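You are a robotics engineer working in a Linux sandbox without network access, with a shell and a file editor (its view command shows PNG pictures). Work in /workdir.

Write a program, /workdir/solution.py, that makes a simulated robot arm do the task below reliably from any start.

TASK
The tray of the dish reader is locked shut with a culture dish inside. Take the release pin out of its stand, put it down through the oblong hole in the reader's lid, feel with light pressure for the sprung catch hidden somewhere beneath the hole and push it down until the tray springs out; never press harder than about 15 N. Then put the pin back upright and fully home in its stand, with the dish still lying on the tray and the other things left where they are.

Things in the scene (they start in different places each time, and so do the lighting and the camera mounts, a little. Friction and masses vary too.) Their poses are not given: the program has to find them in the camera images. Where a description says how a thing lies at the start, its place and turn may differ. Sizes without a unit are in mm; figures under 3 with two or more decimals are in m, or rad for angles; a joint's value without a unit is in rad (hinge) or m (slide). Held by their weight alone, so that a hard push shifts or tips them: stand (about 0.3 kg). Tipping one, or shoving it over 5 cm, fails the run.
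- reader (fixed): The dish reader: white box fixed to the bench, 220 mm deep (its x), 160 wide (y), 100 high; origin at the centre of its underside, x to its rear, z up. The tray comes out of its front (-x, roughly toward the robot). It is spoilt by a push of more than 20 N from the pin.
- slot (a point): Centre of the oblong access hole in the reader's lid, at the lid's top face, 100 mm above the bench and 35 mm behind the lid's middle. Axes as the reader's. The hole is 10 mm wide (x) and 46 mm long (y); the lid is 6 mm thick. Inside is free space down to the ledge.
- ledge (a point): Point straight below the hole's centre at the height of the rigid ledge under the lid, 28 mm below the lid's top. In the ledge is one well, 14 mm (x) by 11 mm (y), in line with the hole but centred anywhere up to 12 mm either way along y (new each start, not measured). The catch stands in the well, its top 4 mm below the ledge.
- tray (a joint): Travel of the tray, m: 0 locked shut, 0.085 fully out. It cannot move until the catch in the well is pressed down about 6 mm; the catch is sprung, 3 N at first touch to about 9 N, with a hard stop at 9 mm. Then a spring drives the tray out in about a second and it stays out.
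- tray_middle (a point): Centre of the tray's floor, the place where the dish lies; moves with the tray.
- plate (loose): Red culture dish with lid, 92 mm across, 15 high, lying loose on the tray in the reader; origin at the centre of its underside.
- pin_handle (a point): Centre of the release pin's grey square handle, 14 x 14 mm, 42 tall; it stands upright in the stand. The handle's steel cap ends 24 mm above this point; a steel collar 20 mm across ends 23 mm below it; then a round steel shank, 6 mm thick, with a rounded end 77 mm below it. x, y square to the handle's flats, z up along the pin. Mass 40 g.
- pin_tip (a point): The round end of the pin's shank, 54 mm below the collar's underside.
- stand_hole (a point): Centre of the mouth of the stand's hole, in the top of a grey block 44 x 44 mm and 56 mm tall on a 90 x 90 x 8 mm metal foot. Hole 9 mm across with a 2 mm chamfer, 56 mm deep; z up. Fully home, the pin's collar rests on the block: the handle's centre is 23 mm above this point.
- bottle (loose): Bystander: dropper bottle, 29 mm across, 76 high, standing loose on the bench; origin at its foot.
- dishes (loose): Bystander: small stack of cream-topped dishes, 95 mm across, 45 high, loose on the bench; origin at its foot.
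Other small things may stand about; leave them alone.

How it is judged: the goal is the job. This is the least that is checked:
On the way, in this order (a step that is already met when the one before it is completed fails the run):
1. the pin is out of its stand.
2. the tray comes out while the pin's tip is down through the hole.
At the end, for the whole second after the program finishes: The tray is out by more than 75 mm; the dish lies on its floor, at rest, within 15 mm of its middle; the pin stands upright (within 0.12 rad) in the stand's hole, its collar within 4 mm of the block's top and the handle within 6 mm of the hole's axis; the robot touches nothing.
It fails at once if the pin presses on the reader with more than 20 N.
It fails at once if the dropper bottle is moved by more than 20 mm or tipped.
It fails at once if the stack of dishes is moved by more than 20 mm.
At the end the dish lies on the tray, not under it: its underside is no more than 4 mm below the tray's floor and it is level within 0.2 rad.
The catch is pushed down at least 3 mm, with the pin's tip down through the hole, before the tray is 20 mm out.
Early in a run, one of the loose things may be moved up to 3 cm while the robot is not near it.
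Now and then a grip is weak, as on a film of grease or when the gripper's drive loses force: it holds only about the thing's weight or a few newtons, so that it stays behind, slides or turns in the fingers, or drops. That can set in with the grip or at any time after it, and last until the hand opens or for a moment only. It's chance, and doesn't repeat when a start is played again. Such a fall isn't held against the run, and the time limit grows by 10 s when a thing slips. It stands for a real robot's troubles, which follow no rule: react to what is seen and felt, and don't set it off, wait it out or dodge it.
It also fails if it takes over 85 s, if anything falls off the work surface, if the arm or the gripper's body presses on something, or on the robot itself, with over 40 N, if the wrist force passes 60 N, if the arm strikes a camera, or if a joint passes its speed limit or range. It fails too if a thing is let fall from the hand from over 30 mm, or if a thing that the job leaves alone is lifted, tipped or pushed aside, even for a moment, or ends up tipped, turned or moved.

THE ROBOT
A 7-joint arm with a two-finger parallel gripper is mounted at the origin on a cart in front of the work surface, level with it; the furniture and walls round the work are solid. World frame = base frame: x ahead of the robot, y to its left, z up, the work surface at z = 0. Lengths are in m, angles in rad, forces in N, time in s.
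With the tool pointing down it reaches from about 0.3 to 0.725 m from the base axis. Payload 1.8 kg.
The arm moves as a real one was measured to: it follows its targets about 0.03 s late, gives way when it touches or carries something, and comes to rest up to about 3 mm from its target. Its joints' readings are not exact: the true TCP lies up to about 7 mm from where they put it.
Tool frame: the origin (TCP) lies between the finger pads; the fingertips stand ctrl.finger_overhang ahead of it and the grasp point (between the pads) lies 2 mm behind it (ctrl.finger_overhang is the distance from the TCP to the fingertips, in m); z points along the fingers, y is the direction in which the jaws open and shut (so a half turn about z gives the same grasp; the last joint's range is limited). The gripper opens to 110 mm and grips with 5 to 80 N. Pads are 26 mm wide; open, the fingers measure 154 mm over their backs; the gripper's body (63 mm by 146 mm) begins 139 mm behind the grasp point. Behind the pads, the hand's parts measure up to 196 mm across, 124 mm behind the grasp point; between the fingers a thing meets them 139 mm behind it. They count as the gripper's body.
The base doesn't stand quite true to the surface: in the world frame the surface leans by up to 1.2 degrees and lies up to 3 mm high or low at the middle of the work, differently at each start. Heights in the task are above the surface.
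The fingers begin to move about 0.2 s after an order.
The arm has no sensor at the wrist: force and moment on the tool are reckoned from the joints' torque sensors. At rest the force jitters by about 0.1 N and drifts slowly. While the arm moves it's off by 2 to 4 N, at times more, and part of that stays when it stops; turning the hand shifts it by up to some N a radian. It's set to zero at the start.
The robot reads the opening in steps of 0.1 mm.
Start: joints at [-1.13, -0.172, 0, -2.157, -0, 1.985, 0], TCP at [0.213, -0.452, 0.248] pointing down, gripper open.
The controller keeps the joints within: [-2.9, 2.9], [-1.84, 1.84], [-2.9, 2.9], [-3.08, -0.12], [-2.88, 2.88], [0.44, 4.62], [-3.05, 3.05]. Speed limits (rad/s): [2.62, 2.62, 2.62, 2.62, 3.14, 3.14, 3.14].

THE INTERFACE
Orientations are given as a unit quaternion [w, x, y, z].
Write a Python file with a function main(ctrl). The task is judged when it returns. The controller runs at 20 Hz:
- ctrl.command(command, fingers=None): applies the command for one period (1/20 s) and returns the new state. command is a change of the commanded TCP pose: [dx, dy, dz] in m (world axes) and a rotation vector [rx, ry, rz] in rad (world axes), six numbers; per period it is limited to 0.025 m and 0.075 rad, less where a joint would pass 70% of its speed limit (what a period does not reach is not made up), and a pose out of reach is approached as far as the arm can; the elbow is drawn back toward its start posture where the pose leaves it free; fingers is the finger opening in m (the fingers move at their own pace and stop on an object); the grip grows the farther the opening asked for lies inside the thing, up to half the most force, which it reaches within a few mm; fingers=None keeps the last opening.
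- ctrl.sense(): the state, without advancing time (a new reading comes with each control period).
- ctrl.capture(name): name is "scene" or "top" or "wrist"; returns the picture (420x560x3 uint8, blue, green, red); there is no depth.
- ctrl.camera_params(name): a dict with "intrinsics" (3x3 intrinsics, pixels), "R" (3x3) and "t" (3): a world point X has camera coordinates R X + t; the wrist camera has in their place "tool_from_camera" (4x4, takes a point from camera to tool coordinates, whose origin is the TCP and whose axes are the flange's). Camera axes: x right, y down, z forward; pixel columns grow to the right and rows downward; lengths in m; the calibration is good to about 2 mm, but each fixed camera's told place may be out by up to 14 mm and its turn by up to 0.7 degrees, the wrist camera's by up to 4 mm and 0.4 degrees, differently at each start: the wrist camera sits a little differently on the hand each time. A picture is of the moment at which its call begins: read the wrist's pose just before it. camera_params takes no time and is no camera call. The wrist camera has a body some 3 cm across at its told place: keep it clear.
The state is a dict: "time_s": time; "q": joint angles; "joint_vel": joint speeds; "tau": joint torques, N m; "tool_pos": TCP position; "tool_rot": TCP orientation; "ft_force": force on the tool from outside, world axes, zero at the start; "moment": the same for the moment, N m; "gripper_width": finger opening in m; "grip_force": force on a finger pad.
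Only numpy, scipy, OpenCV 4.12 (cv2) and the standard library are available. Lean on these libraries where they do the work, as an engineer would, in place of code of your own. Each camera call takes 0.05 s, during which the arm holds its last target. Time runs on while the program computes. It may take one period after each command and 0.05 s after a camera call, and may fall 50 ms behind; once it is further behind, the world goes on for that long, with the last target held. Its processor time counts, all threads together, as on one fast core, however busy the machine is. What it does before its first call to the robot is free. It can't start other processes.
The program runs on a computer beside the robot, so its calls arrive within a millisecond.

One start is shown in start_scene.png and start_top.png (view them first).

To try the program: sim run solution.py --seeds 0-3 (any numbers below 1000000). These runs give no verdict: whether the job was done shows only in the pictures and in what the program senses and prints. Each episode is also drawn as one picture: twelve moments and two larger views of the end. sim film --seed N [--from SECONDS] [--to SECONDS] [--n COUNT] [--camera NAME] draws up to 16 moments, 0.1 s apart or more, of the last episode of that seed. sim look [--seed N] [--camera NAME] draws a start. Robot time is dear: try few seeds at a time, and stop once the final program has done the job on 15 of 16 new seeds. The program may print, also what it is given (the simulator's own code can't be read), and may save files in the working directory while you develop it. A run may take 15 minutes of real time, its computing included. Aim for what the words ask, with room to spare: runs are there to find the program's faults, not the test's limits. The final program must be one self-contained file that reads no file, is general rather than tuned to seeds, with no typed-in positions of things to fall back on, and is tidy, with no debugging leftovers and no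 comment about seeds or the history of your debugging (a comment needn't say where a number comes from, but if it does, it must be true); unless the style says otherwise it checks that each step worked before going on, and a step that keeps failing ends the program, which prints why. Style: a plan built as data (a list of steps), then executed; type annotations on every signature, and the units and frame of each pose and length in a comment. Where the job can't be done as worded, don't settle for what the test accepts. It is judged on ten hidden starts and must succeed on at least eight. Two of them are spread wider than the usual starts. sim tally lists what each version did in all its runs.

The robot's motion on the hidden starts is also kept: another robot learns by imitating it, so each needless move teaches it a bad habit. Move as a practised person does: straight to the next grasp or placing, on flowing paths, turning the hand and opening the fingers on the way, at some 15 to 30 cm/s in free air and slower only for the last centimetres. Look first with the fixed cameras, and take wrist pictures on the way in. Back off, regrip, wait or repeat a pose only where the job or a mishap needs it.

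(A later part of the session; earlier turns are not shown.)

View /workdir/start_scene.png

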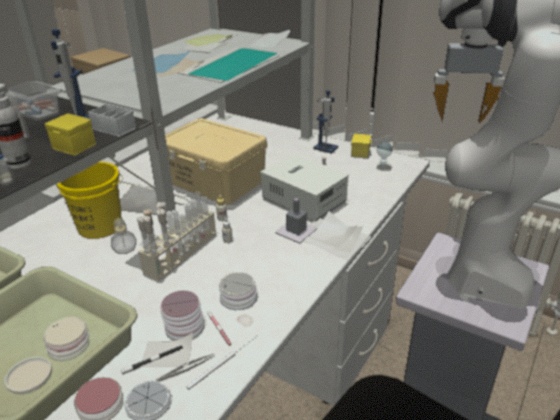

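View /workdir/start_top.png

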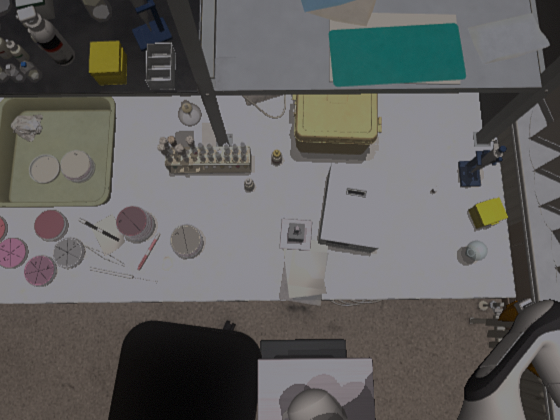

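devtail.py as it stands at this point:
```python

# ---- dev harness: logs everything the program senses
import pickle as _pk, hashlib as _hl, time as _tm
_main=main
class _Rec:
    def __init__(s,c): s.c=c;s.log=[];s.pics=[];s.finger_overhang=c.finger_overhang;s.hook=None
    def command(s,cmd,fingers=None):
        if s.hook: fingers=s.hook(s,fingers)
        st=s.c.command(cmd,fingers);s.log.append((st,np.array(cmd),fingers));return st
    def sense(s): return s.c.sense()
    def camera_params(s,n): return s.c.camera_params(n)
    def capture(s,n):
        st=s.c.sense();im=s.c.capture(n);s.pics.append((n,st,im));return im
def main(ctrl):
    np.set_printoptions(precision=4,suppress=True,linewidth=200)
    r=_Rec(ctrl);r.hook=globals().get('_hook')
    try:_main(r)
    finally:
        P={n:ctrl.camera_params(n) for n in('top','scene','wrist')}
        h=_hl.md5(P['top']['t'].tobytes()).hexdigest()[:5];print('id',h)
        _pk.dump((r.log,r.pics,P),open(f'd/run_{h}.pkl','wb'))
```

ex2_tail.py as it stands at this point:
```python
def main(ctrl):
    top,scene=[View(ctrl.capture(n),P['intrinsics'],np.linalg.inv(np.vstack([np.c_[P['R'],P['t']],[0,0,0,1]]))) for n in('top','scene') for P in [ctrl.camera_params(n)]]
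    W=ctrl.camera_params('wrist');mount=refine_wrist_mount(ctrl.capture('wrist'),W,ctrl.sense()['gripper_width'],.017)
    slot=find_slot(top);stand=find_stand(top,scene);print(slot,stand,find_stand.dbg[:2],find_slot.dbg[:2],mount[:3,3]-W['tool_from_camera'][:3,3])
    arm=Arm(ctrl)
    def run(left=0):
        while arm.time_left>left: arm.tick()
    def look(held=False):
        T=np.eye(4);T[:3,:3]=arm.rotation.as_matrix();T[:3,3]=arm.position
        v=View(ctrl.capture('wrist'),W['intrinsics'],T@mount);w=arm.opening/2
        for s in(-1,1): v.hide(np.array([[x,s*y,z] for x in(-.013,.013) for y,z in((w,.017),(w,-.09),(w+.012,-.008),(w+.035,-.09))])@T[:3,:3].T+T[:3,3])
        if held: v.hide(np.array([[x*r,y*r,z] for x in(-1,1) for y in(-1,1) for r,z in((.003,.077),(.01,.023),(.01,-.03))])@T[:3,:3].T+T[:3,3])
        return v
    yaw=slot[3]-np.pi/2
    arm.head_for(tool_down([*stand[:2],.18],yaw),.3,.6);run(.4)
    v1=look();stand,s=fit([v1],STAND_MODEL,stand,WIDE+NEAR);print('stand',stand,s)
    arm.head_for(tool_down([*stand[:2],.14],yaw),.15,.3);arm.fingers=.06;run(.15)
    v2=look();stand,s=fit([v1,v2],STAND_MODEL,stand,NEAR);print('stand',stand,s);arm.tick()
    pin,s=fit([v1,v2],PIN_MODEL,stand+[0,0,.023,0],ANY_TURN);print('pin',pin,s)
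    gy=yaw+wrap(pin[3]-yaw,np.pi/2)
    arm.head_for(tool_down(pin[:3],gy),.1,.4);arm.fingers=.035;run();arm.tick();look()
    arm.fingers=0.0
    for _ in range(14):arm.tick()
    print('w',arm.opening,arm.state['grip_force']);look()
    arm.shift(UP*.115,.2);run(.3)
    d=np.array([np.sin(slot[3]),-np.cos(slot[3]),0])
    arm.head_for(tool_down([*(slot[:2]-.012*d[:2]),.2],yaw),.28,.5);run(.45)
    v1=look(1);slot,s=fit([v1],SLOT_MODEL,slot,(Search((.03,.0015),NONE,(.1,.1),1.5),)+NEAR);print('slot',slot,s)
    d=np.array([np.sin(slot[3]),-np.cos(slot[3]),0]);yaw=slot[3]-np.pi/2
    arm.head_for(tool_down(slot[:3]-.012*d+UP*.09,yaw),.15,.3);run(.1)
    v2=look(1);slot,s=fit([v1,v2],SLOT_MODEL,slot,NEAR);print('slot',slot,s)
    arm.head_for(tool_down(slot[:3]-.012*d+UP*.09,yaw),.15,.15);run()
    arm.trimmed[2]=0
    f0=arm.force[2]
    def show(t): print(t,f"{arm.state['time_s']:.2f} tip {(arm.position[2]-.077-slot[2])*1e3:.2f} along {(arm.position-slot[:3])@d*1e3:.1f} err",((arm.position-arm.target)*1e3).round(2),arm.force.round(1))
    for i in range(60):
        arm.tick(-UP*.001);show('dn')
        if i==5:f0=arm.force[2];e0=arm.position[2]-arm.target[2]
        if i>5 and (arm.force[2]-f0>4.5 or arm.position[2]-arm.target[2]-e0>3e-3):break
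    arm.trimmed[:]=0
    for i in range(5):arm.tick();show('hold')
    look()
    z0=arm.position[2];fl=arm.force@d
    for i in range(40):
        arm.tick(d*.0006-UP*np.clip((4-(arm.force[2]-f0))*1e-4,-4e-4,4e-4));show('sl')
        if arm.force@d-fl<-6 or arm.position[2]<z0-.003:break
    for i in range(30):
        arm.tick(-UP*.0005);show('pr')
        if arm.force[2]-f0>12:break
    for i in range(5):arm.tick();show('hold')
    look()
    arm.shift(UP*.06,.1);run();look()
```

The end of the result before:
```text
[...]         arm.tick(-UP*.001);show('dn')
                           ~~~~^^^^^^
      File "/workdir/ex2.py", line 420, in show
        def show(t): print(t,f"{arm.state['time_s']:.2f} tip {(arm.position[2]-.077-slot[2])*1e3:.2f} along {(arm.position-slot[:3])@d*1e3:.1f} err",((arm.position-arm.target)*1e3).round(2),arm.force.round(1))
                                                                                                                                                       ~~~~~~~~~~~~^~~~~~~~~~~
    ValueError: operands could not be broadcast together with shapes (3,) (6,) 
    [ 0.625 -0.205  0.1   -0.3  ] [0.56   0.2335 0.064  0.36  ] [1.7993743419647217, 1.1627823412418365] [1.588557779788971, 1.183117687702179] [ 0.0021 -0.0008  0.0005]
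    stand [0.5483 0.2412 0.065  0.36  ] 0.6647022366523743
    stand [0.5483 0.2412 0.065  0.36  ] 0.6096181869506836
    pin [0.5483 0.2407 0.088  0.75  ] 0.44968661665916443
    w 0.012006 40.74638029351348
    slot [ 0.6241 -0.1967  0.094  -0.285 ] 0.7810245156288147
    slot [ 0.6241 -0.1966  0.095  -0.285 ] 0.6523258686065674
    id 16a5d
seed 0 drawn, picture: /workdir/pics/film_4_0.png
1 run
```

```bash
cd /workdir; sed -i 's/arm.position-arm.target)/arm.position-arm.target[:3])/' ex2_tail.py; cat p1_head.py p2_vision.py p3_arm.py ex2_tail.py devtail.py > ex2.py; sim run ex2.py --seeds 0; cat > zoom.py <<'E'
import pickle,cv2,numpy as np,sys
rows=[]
for h in sys.argv[1:]:
    log,pics,P=pickle.load(open(f'd/run_{h}.pkl','rb'))
    w=[p for p in pics if p[0]=='wrist'][1:]
    for n,s,im in w:
        z=cv2.resize(cv2.convertScaleAbs(im[175:335,220:340],alpha=1.4),None,fx=3.2,fy=3.2,interpolation=cv2.INTER_CUBIC);cv2.putText(z,f"{s['time_s']:.1f}",(5,20),0,.7,(0,0,255),2);rows.append(z)
while len(rows)%5: rows.append(rows[0]*0)
cv2.imwrite('m.png',np.vstack([np.hstack(rows[i:i+5]) for i in range(0,len(rows),5)]))
E
python3 zoom.py 16a5d
```

View /workdir/m.png

```text
seed 0: ran (16.22 s, 0.12 s of it while the program computed)
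  peaks (forces smoothed over 0.04 s; joint_speed as a share of its limit): {'wrist_N': 9.34, 'joint_speed': 0.37}
  printed:
    [ 0.625 -0.205  0.1   -0.3  ] [0.56   0.2335 0.064  0.36  ] [1.7993743419647217, 1.1627823412418365] [1.588557779788971, 1.183117687702179] [ 0.0021 -0.0008  0.0005]
    stand [0.5483 0.2412 0.065  0.36  ] 0.6637263298034668
    stand [0.5483 0.2412 0.065  0.36  ] 0.6087772846221924
    pin [0.5483 0.2407 0.088  0.71  ] 0.4499695897102356
    w 0.011868 40.93607842502095
    slot [ 0.6241 -0.1967  0.094  -0.285 ] 0.7765759825706482
    slot [ 0.6241 -0.1966  0.095  -0.285 ] 0.6493585109710693
    dn 8.93 tip 12.68 along -13.6 err [0.54 1.56 0.68] [ 3.1 -1.1 -0.6]
    dn 8.97 tip 12.21 along -13.8 err [0.28 1.81 1.21] [ 2.8 -2.1 -0.3]
    dn 9.03 tip 11.42 along -13.2 err [-0.12  1.29  1.42] [ 1.7 -2.2 -0.5]
    dn 9.07 tip 10.31 along -12.4 err [-0.5   0.51  1.31] [ 1.6 -2.6 -0.4]
    dn 9.12 tip 9.17 along -11.7 err [-0.78 -0.1   1.17] [ 1.7 -2.1 -0.2]
    dn 9.18 tip 8.18 along -11.4 err [-0.91 -0.33  1.18] [ 2.  -1.7  0.3]
    dn 9.22 tip 7.25 along -11.7 err [-0.85 -0.1   1.25] [ 1.4 -2.3  0.8]
    dn 9.28 tip 6.39 along -12.2 err [-0.6   0.38  1.39] [ 1.6 -1.8  1.7]
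    dn 9.32 tip 5.45 along -12.6 err [-0.33  0.72  1.45] [ 2.1 -1.6  1.4]
    dn 9.38 tip 4.45 along -12.7 err [-0.13  0.79  1.45] [ 2.9 -1.3  0.8]
    dn 9.43 tip 3.35 along -12.5 err [-0.1   0.56  1.35] [ 1.8 -1.9  0.2]
    dn 9.47 tip 2.25 along -12.2 err [-0.12  0.22  1.25] [ 2.7 -2.2  0. ]
    dn 9.53 tip 1.20 along -11.8 err [-0.21 -0.11  1.2 ] [ 3.  -2.1 -0.4]
    dn 9.57 tip 0.28 along -11.7 err [-0.2  -0.25  1.28] [ 2.1 -2.   0.1]
    dn 9.62 tip -0.73 along -11.7 err [-0.22 -0.24  1.27] [ 2.4 -2.2  0.3]
    dn 9.68 tip -1.67 along -12.0 err [-0.15 -0.    1.33] [ 1.8 -3.5  0.7]
    dn 9.72 tip -2.59 along -12.2 err [-0.06  0.18  1.41] [ 2.4 -3.6  0.2]
    dn 9.78 tip -3.58 along -12.3 err [-0.01  0.28  1.42] [ 2.1 -3.7  0.3]
    dn 9.82 tip -4.61 along -12.3 err [0.   0.29 1.39] [ 2.8 -3.4  0.9]
    dn 9.88 tip -5.67 along -12.1 err [-0.01  0.16  1.33] [ 2.7 -3.1  1.2]
    dn 9.93 tip -6.68 along -12.0 err [-0.05 -0.02  1.32] [ 2.7 -3.4  2.3]
    dn 9.97 tip -7.70 along -11.9 err [-0.07 -0.13  1.3 ] [ 2.  -4.1  2.1]
    dn 10.03 tip -8.69 along -11.8 err [-0.08 -0.15  1.31] [ 1.4 -3.5  0.9]
    dn 10.07 tip -9.68 along -11.9 err [-0.06 -0.1   1.32] [ 1.9 -2.6  1.3]
    dn 10.12 tip -10.65 along -12.0 err [-0.    0.03  1.35] [ 2.7 -1.5  1.8]
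    dn 10.18 tip -11.66 along -12.1 err [-0.    0.13  1.34] [ 3.1 -2.3  1.3]
    dn 10.22 tip -12.62 along -12.2 err [0.04 0.17 1.38] [ 2.8 -2.7  0.9]
    dn 10.28 tip -13.65 along -12.1 err [0.01 0.08 1.35] [ 3.  -3.3  0.9]
    dn 10.32 tip -14.70 along -12.0 err [-0.03  0.03  1.3 ] [ 3.  -2.5  1.5]
    dn 10.38 tip -15.67 along -11.9 err [-0.04 -0.07  1.33] [ 2.7 -2.3  1.5]
    dn 10.43 tip -16.65 along -11.9 err [-0.02 -0.1   1.35] [ 2.9 -1.9  1.3]
    dn 10.47 tip -17.66 along -11.9 err [-0.02 -0.07  1.34] [ 3.2 -1.2  0.6]
    dn 10.53 tip -18.64 along -12.0 err [-0.01 -0.05  1.36] [ 2.2 -1.4  0.6]
    dn 10.57 tip -19.64 along -12.1 err [0.01 0.06 1.36] [ 2.4 -1.4  1. ]
    dn 10.62 tip -20.64 along -12.1 err [0.01 0.07 1.36] [ 2.7 -1.4  1.4]
    dn 10.68 tip -21.64 along -12.0 err [0.01 0.05 1.36] [ 3.  -1.8  1.1]
    dn 10.72 tip -22.64 along -12.1 err [0.01 0.05 1.36] [ 2.8 -1.6  1.8]
    dn 10.78 tip -23.64 along -12.0 err [ 0.   -0.05  1.36] [ 2.2 -1.4  1.7]
    dn 10.82 tip -24.63 along -12.0 err [ 0.01 -0.05  1.37] [ 2.3 -1.6  2.1]
    dn 10.88 tip -25.65 along -12.0 err [-0.01 -0.03  1.35] [ 1.9 -1.   1.9]
    dn 10.93 tip -26.64 along -11.9 err [-0.01 -0.05  1.36] [ 2.  -1.   1.1]
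    dn 10.97 tip -27.62 along -12.0 err [0.01 0.01 1.38] [ 2.5 -1.   2.3]
    dn 11.03 tip -27.91 along -12.0 err [ 0.09 -0.06  2.09] [ 1.6 -0.6  3.7]
    dn 11.07 tip -27.90 along -12.0 err [ 0.18 -0.09  3.1 ] [ 1.8 -0.8  4.1]
    dn 11.12 tip -28.03 along -12.0 err [ 0.17 -0.08  3.97] [ 1.6 -1.   5.6]
    hold 11.18 tip -28.05 along -12.0 err [ 0.19 -0.08  3.95] [ 1.2 -0.9  5.9]
    hold 11.22 tip -28.08 along -12.0 err [ 0.18 -0.07  3.92] [ 1.3 -0.9  6. ]
    hold 11.28 tip -28.07 along -12.0 err [ 0.19 -0.08  3.93] [ 1.1 -0.9  6. ]
    hold 11.32 tip -28.10 along -12.0 err [ 0.15 -0.08  3.9 ] [ 1.1 -0.9  6. ]
    hold 11.38 tip -28.11 along -12.0 err [ 0.16 -0.08  3.89] [ 1.2 -1.   6. ]
    sl 11.47 tip -28.07 along -11.9 err [0.32 0.4  3.76] [ 1.3 -0.5  5.9]
    sl 11.53 tip -28.08 along -11.7 err [0.44 0.79 3.59] [1.4 0.3 6.2]
    sl 11.57 tip -28.09 along -11.5 err [0.55 1.19 3.38] [1.8 0.9 6.1]
    sl 11.62 tip -28.06 along -11.3 err [0.74 1.6  3.23] [1.6 1.3 5.9]
    sl 11.68 tip -28.02 along -11.0 err [0.94 1.78 3.11] [2.2 0.8 4.8]
    sl 11.72 tip -28.00 along -10.4 err [1.1  1.81 3.07] [3.2 1.1 4.1]
    sl 11.78 tip -27.99 along -9.7 err [1.15 1.68 3.1 ] [3.2 0.9 3.5]
    sl 11.82 tip -27.96 along -8.9 err [1.16 1.46 3.21] [3.8 1.  2.9]
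    sl 11.88 tip -27.98 along -8.2 err [1.1  1.31 3.32] [4.1 0.7 2.1]
    sl 11.93 tip -28.27 along -7.1 err [0.84 0.92 3.25] [4.3 0.3 2.7]
    sl 11.97 tip -28.88 along -5.6 err [0.44 0.09 2.8 ] [ 4.2 -0.8 -0.6]
    sl 12.03 tip -30.20 along -4.5 err [-0.2  -0.24  1.88] [ 3.6 -1.9 -1.6]
    sl 12.07 tip -31.64 along -3.8 err [-0.47 -0.29  0.84] [ 3.5 -0.9 -0.1]
    pr 12.12 tip -31.99 along -3.7 err [-0.23 -0.48  0.99] [ 2.9 -0.9  1.9]
    pr 12.18 tip -31.86 along -3.8 err [-0.08 -0.43  1.62] [ 3.  -1.4  0.8]
    pr 12.22 tip -31.90 along -3.8 err [-0.05 -0.4   2.08] [ 2.9 -1.1  0.9]
    pr 12.28 tip -31.96 along -3.8 err [-0.07 -0.4   2.52] [ 2.6 -1.1  1.6]
    pr 12.32 tip -32.07 along -3.8 err [-0.06 -0.38  2.91] [ 2.4 -0.7  2.7]
    pr 12.38 tip -32.14 along -3.8 err [-0.08 -0.44  3.34] [ 2.2 -0.8  3.7]
    pr 12.43 tip -32.22 along -3.8 err [-0.09 -0.4   3.76] [ 2.3 -0.8  3.8]
    pr 12.47 tip -32.36 along -3.8 err [-0.1  -0.4   4.12] [ 2.5 -0.9  4.3]
    pr 12.53 tip -32.67 along -3.8 err [-0.13 -0.4   4.31] [ 2.7 -0.9  4.4]
    pr 12.57 tip -33.12 along -3.8 err [-0.12 -0.34  4.36] [ 2.7 -0.7  5. ]
    pr 12.62 tip -33.65 along -3.8 err [-0.14 -0.39  4.33] [ 2.5 -0.7  4.8]
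    pr 12.68 tip -34.11 along -3.8 err [-0.08 -0.35  4.37] [ 2.5 -0.8  5.2]
    pr 12.72 tip -34.53 along -3.8 err [-0.13 -0.39  4.45] [ 2.5 -0.7  5.6]
    pr 12.78 tip -34.79 along -3.8 err [-0.09 -0.37  4.69] [ 2.8 -0.2  5.9]
    pr 12.82 tip -35.15 along -3.8 err [-0.13 -0.37  4.83] [ 3.1 -0.4  6.2]
    pr 12.88 tip -35.51 along -3.8 err [-0.14 -0.38  4.97] [ 2.8 -0.8  6.6]
    pr 12.93 tip -35.88 along -3.8 err [-0.12 -0.37  5.1 ] [ 2.8 -1.1  6.7]
    pr 12.97 tip -36.31 along -3.8 err [-0.1  -0.37  5.17] [ 3.  -1.5  7.1]
    pr 13.03 tip -36.76 along -3.8 err [-0.09 -0.37  5.22] [ 2.8 -1.6  7.4]
    pr 13.07 tip -37.19 along -3.8 err [-0.09 -0.37  5.29] [ 3.2 -1.2  7.9]
    pr 13.12 tip -37.55 along -3.8 err [-0.1  -0.4   5.43] [ 2.8 -1.2  8.2]
    pr 13.18 tip -37.90 along -3.8 err [-0.11 -0.37  5.59] [ 2.6 -1.1  8.5]
    pr 13.22 tip -38.30 along -3.8 err [-0.06 -0.37  5.69] [ 2.9 -1.8  7. ]
    pr 13.28 tip -39.18 along -3.8 err [-0.06 -0.37  5.3 ] [ 2.3 -2.6  6.6]
    pr 13.32 tip -40.04 along -3.8 err [-0.02 -0.41  4.94] [ 1.2 -2.6  7.4]
    pr 13.38 tip -40.65 along -3.8 err [ 0.02 -0.39  4.83] [ 1.  -2.   7.7]
    pr 13.43 tip -40.96 along -3.9 err [ 0.01 -0.36  5.02] [ 0.4 -1.8  8. ]
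    pr 13.47 tip -41.04 along -3.8 err [-0.   -0.4   5.44] [ 0.2 -1.8  8.3]
    pr 13.53 tip -41.22 along -3.8 err [-0.02 -0.37  5.76] [ 0.2 -1.5  8.7]
    pr 13.57 tip -41.49 along -3.8 err [-0.   -0.39  5.99] [ 0.2 -1.8 10.3]
    hold 13.62 tip -41.48 along -3.8 err [ 0.09 -0.41  6.  ] [-0.  -1.8 10.1]
    hold 13.68 tip -41.50 along -3.8 err [ 0.06 -0.4   5.98] [-0.  -1.8 10.1]
    hold 13.72 tip -41.53 along -3.8 err [ 0.05 -0.42  5.95] [-0.1 -1.9 10.1]
    hold 13.78 tip -41.49 along -3.8 err [ 0.08 -0.41  6.  ] [ 0.  -1.8 10.1]
    hold 13.82 tip -41.53 along -3.8 err [ 0.04 -0.41  5.95] [ 0.1 -1.8 10.1]
    id 16a5d
seed 0 drawn, picture: /workdir/pics/film_5_0.png
1 run
```

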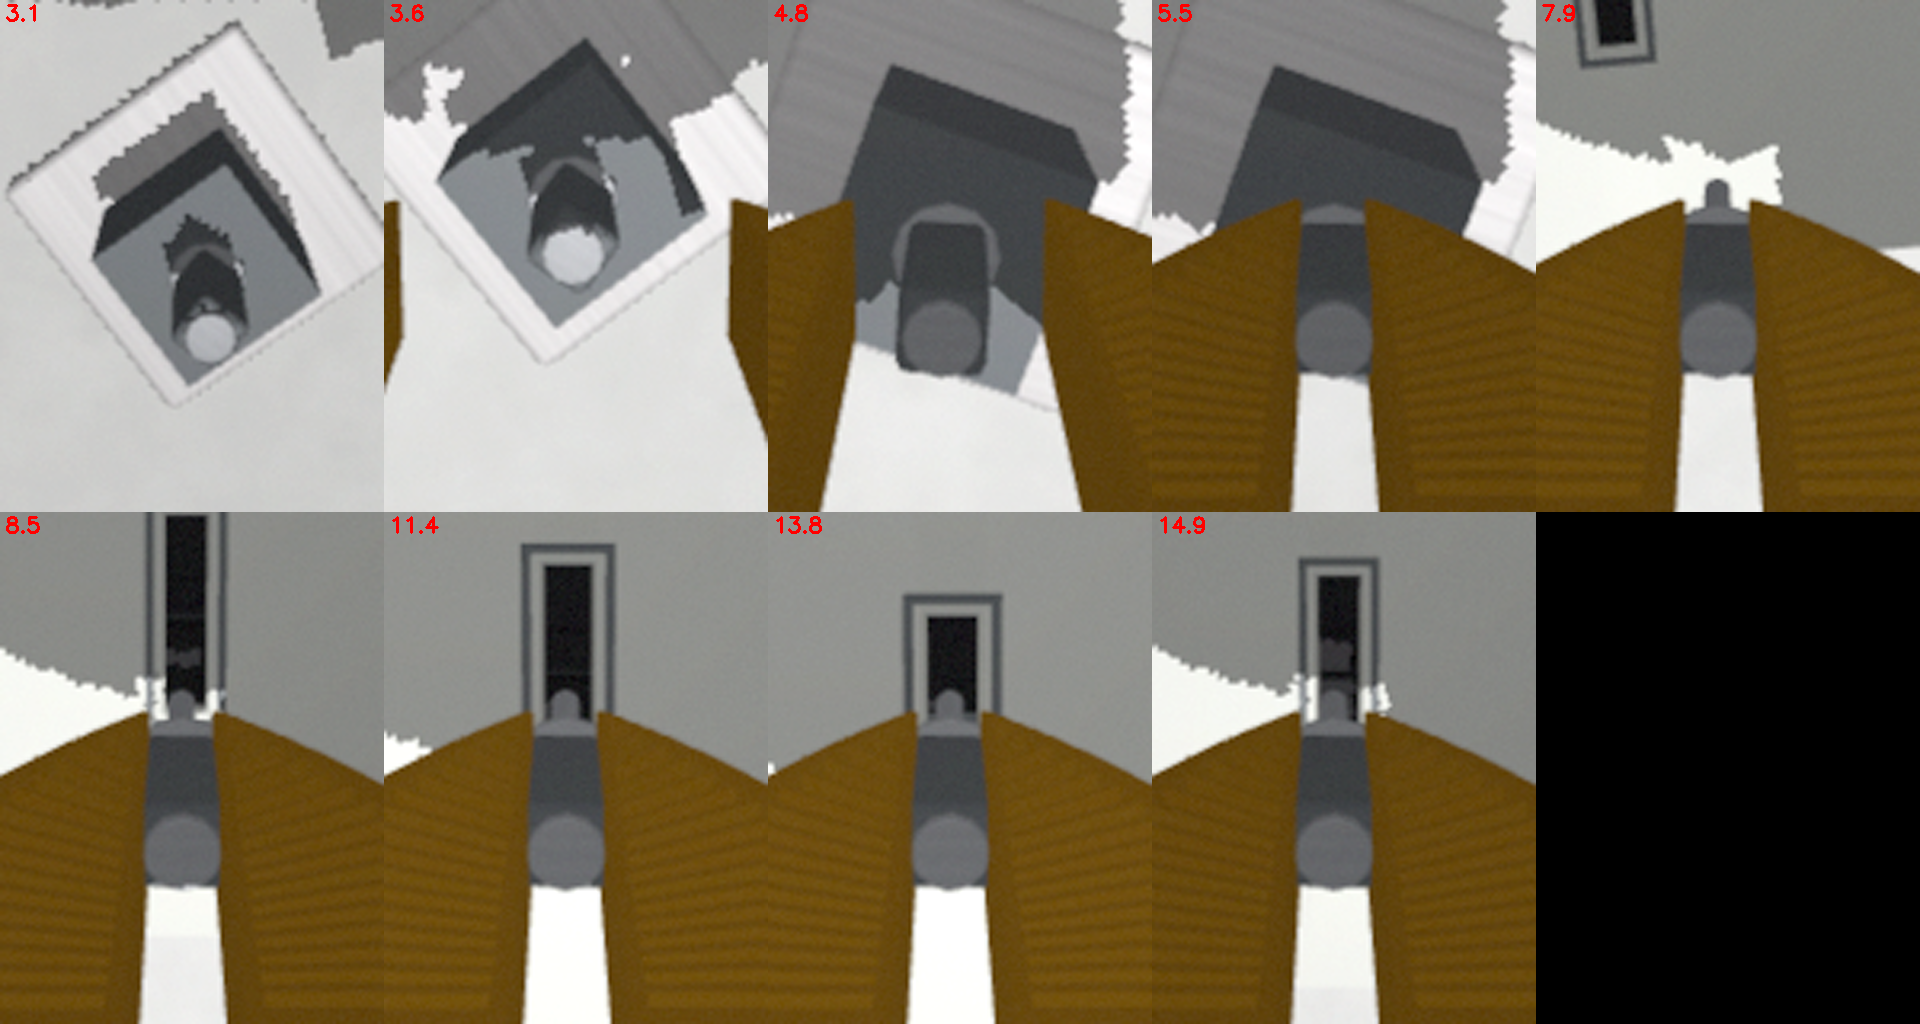

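View /workdir/pics/film_5_0.png

```bash
cd /workdir; python3 -c "
import pickle,cv2,numpy as np
log,pics,P=pickle.load(open('d/run_16a5d.pkl','rb'))
cv2.imwrite('m2.png',np.hstack([p[2] for p in pics[-3:]]))
for s,c,f in log[88:135]: print(round(s['time_s'],2),s['gripper_width'],round(s['grip_force'],1),s['ft_force'].round(1),(s['tool_pos']*1e3).round(1))
"; sim film --seed 0 --from 13 --to 14.9 --n 8 --camera top
```

View /workdir/m2.png

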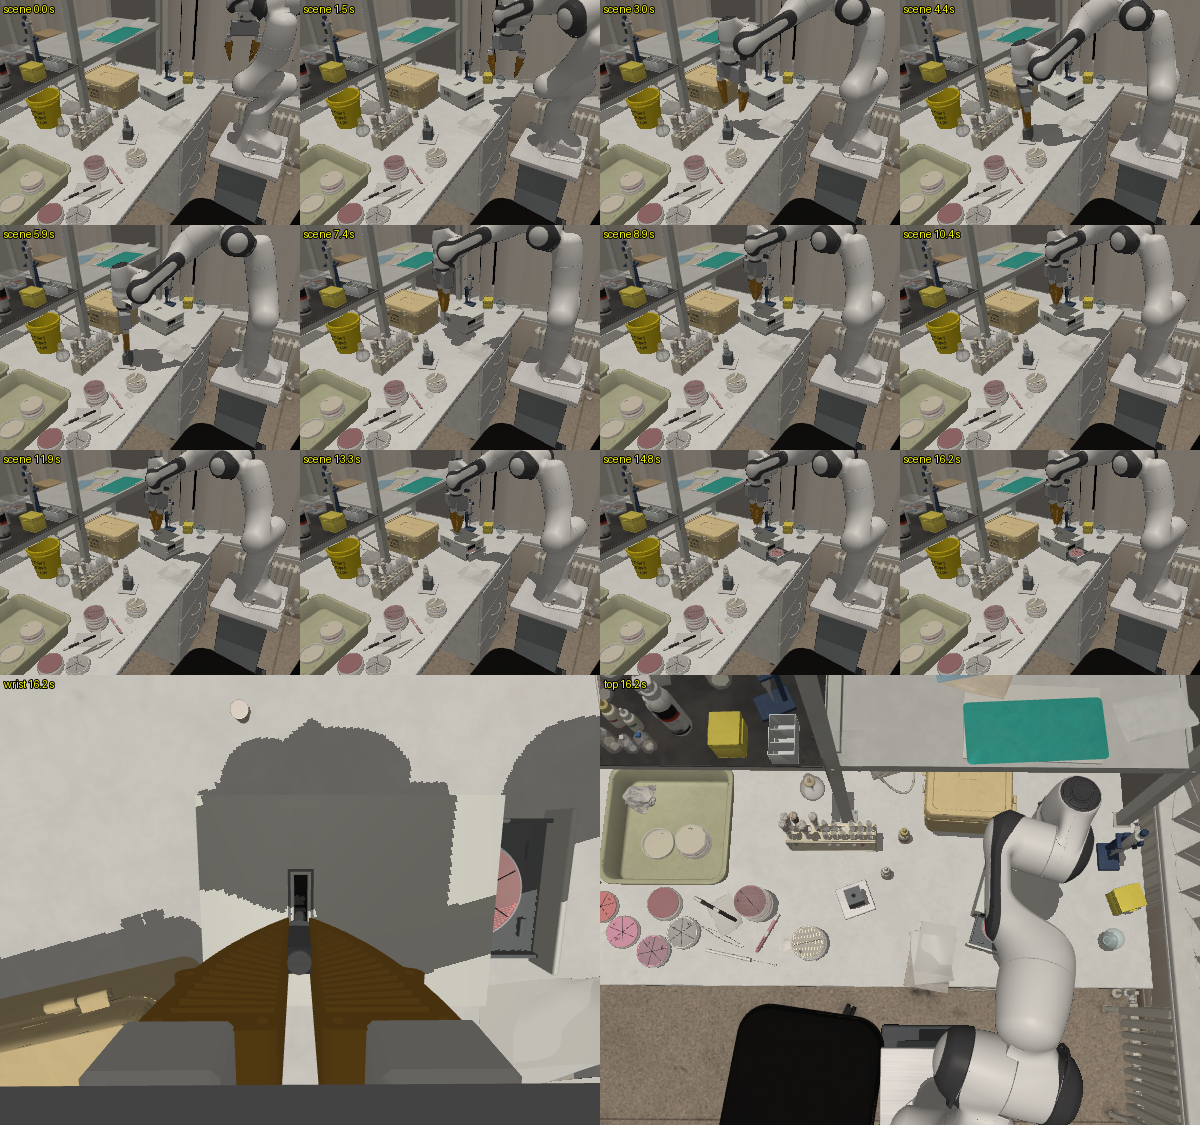

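```text
4.88 0.035052 0.0 [ 2.4 -4.9 -0.4] [549.1 241.   88.1]
4.92 0.035052 0.0 [ 2.6 -4.6 -0.7] [549. 241.  88.]
4.97 0.035052 0.0 [ 2.3 -4.8 -1.1] [548.9 240.9  87.7]
5.03 0.035052 0.0 [ 2.3 -4.8 -0.9] [548.8 240.8  87.5]
5.08 0.025944 0.0 [ 2.7 -5.  -0.7] [548.8 240.8  87.5]
5.12 0.011868 41.8 [ 2.6 -4.7 -0.5] [548.8 240.8  87.6]
5.17 0.011868 40.9 [ 2.2 -5.3 -0.7] [548.9 240.9  88. ]
5.22 0.011868 40.9 [ 2.2 -5.3 -0.5] [548.9 241.   88.1]
5.28 0.011868 40.9 [ 2.2 -5.5 -0.7] [548.8 241.   88. ]
5.33 0.011868 40.9 [ 2.5 -5.1 -1.4] [548.7 241.   87.7]
5.38 0.011868 41.0 [ 2.5 -4.7  0. ] [548.6 240.9  87.6]
5.42 0.011868 40.9 [ 2.5 -5.3 -1. ] [548.6 240.8  87.7]
5.47 0.011868 40.9 [ 2.5 -5.2 -1. ] [548.7 240.8  87.8]
5.53 0.011868 40.9 [ 2.7 -5.5 -1.2] [548.7 240.8  87.9]
5.62 0.011868 40.9 [ 2.5 -5.1 -1.3] [548.6 240.9  87.9]
5.67 0.011868 40.9 [ 2.8 -5.3 -1.5] [548.6 240.9  88.1]
5.72 0.011868 40.9 [ 3.7 -5.6 -2.1] [548.6 240.7  88.7]
5.78 0.011868 40.9 [ 2.7 -4.6 -3.9] [548.5 240.6  90.6]
5.83 0.011868 40.9 [ 2.8 -4.  -5.4] [548.5 240.5  94.6]
5.88 0.011868 40.9 [ 4.6 -4.2 -5.5] [548.8 240.6 101.4]
5.92 0.011868 40.9 [ 4.1 -5.4 -5.1] [549.1 240.7 111.1]
5.97 0.011868 40.9 [ 3.9 -4.3 -2.4] [549.2 240.8 122.7]
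6.03 0.011868 40.9 [ 2.9 -2.8 -3. ] [548.9 240.7 135.1]
6.08 0.011868 40.9 [ 3.9 -2.8 -3.1] [548.4 240.6 147. ]
6.12 0.011868 40.9 [ 3.8 -4.3 -3.1] [547.9 240.5 157.4]
6.17 0.011868 40.9 [ 4.2 -3.9 -1.7] [547.6 240.4 166.4]
6.22 0.011868 40.9 [ 4.  -6.2 -3.5] [547.7 240.4 174.4]
6.28 0.011868 40.9 [ 4.2 -3.7 -3.8] [548.2 240.5 182.2]
6.33 0.011868 40.9 [ 3.7 -3.  -2.3] [548.6 240.6 190. ]
6.38 0.011868 40.9 [ 5.5 -3.5 -1.5] [548.7 240.4 197. ]
6.42 0.011868 40.9 [ 3.  -3.3 -0.1] [548.5 239.5 202.5]
6.47 0.011868 40.9 [ 3.1 -1.5  0.3] [548.4 237.4 205.4]
6.53 0.011868 40.9 [ 2.9 -2.  -0.3] [548.9 233.3 205.9]
6.58 0.011868 40.9 [2.9 0.4 0. ] [549.9 226.7 204.4]
6.62 0.011868 40.9 [ 2.1 -0.2 -0.8] [551.7 217.3 202.2]
6.67 0.011868 40.9 [ 2.1  0.8 -2.2] [554.7 205.5 200.6]
6.72 0.011868 40.9 [ 4.1 -0.7 -3. ] [558.1 191.6 200.1]
6.78 0.011868 40.9 [ 2.6 -1.7 -2. ] [561.2 176.5 200.8]
6.83 0.011868 40.9 [ 4.  -2.5 -1.8] [563.5 161.3 202.2]
6.88 0.011868 40.9 [ 2.9 -1.2 -0.6] [565.4 147.  203.4]
6.92 0.011868 40.9 [ 3.  -1.9 -0. ] [567.2 133.9 204. ]
6.97 0.011868 40.9 [ 2.  -1.  -0.1] [569.1 121.5 203.7]
7.03 0.011868 40.9 [ 3.2 -2.8 -3.1] [571.3 109.  202.7]
7.08 0.011868 40.9 [ 3.  -0.1 -0.6] [573.8  96.  201.9]
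7.12 0.011868 40.9 [2.8 0.2 0.7] [576.5  82.  201.4]
7.17 0.011868 40.9 [ 3.6 -0.7 -1.4] [578.9  67.5 201.1]
7.22 0.011868 40.9 [ 3.6 -1.9 -1.9] [581.3  53.  201.2]
picture: /workdir/pics/part_0_0.png
```

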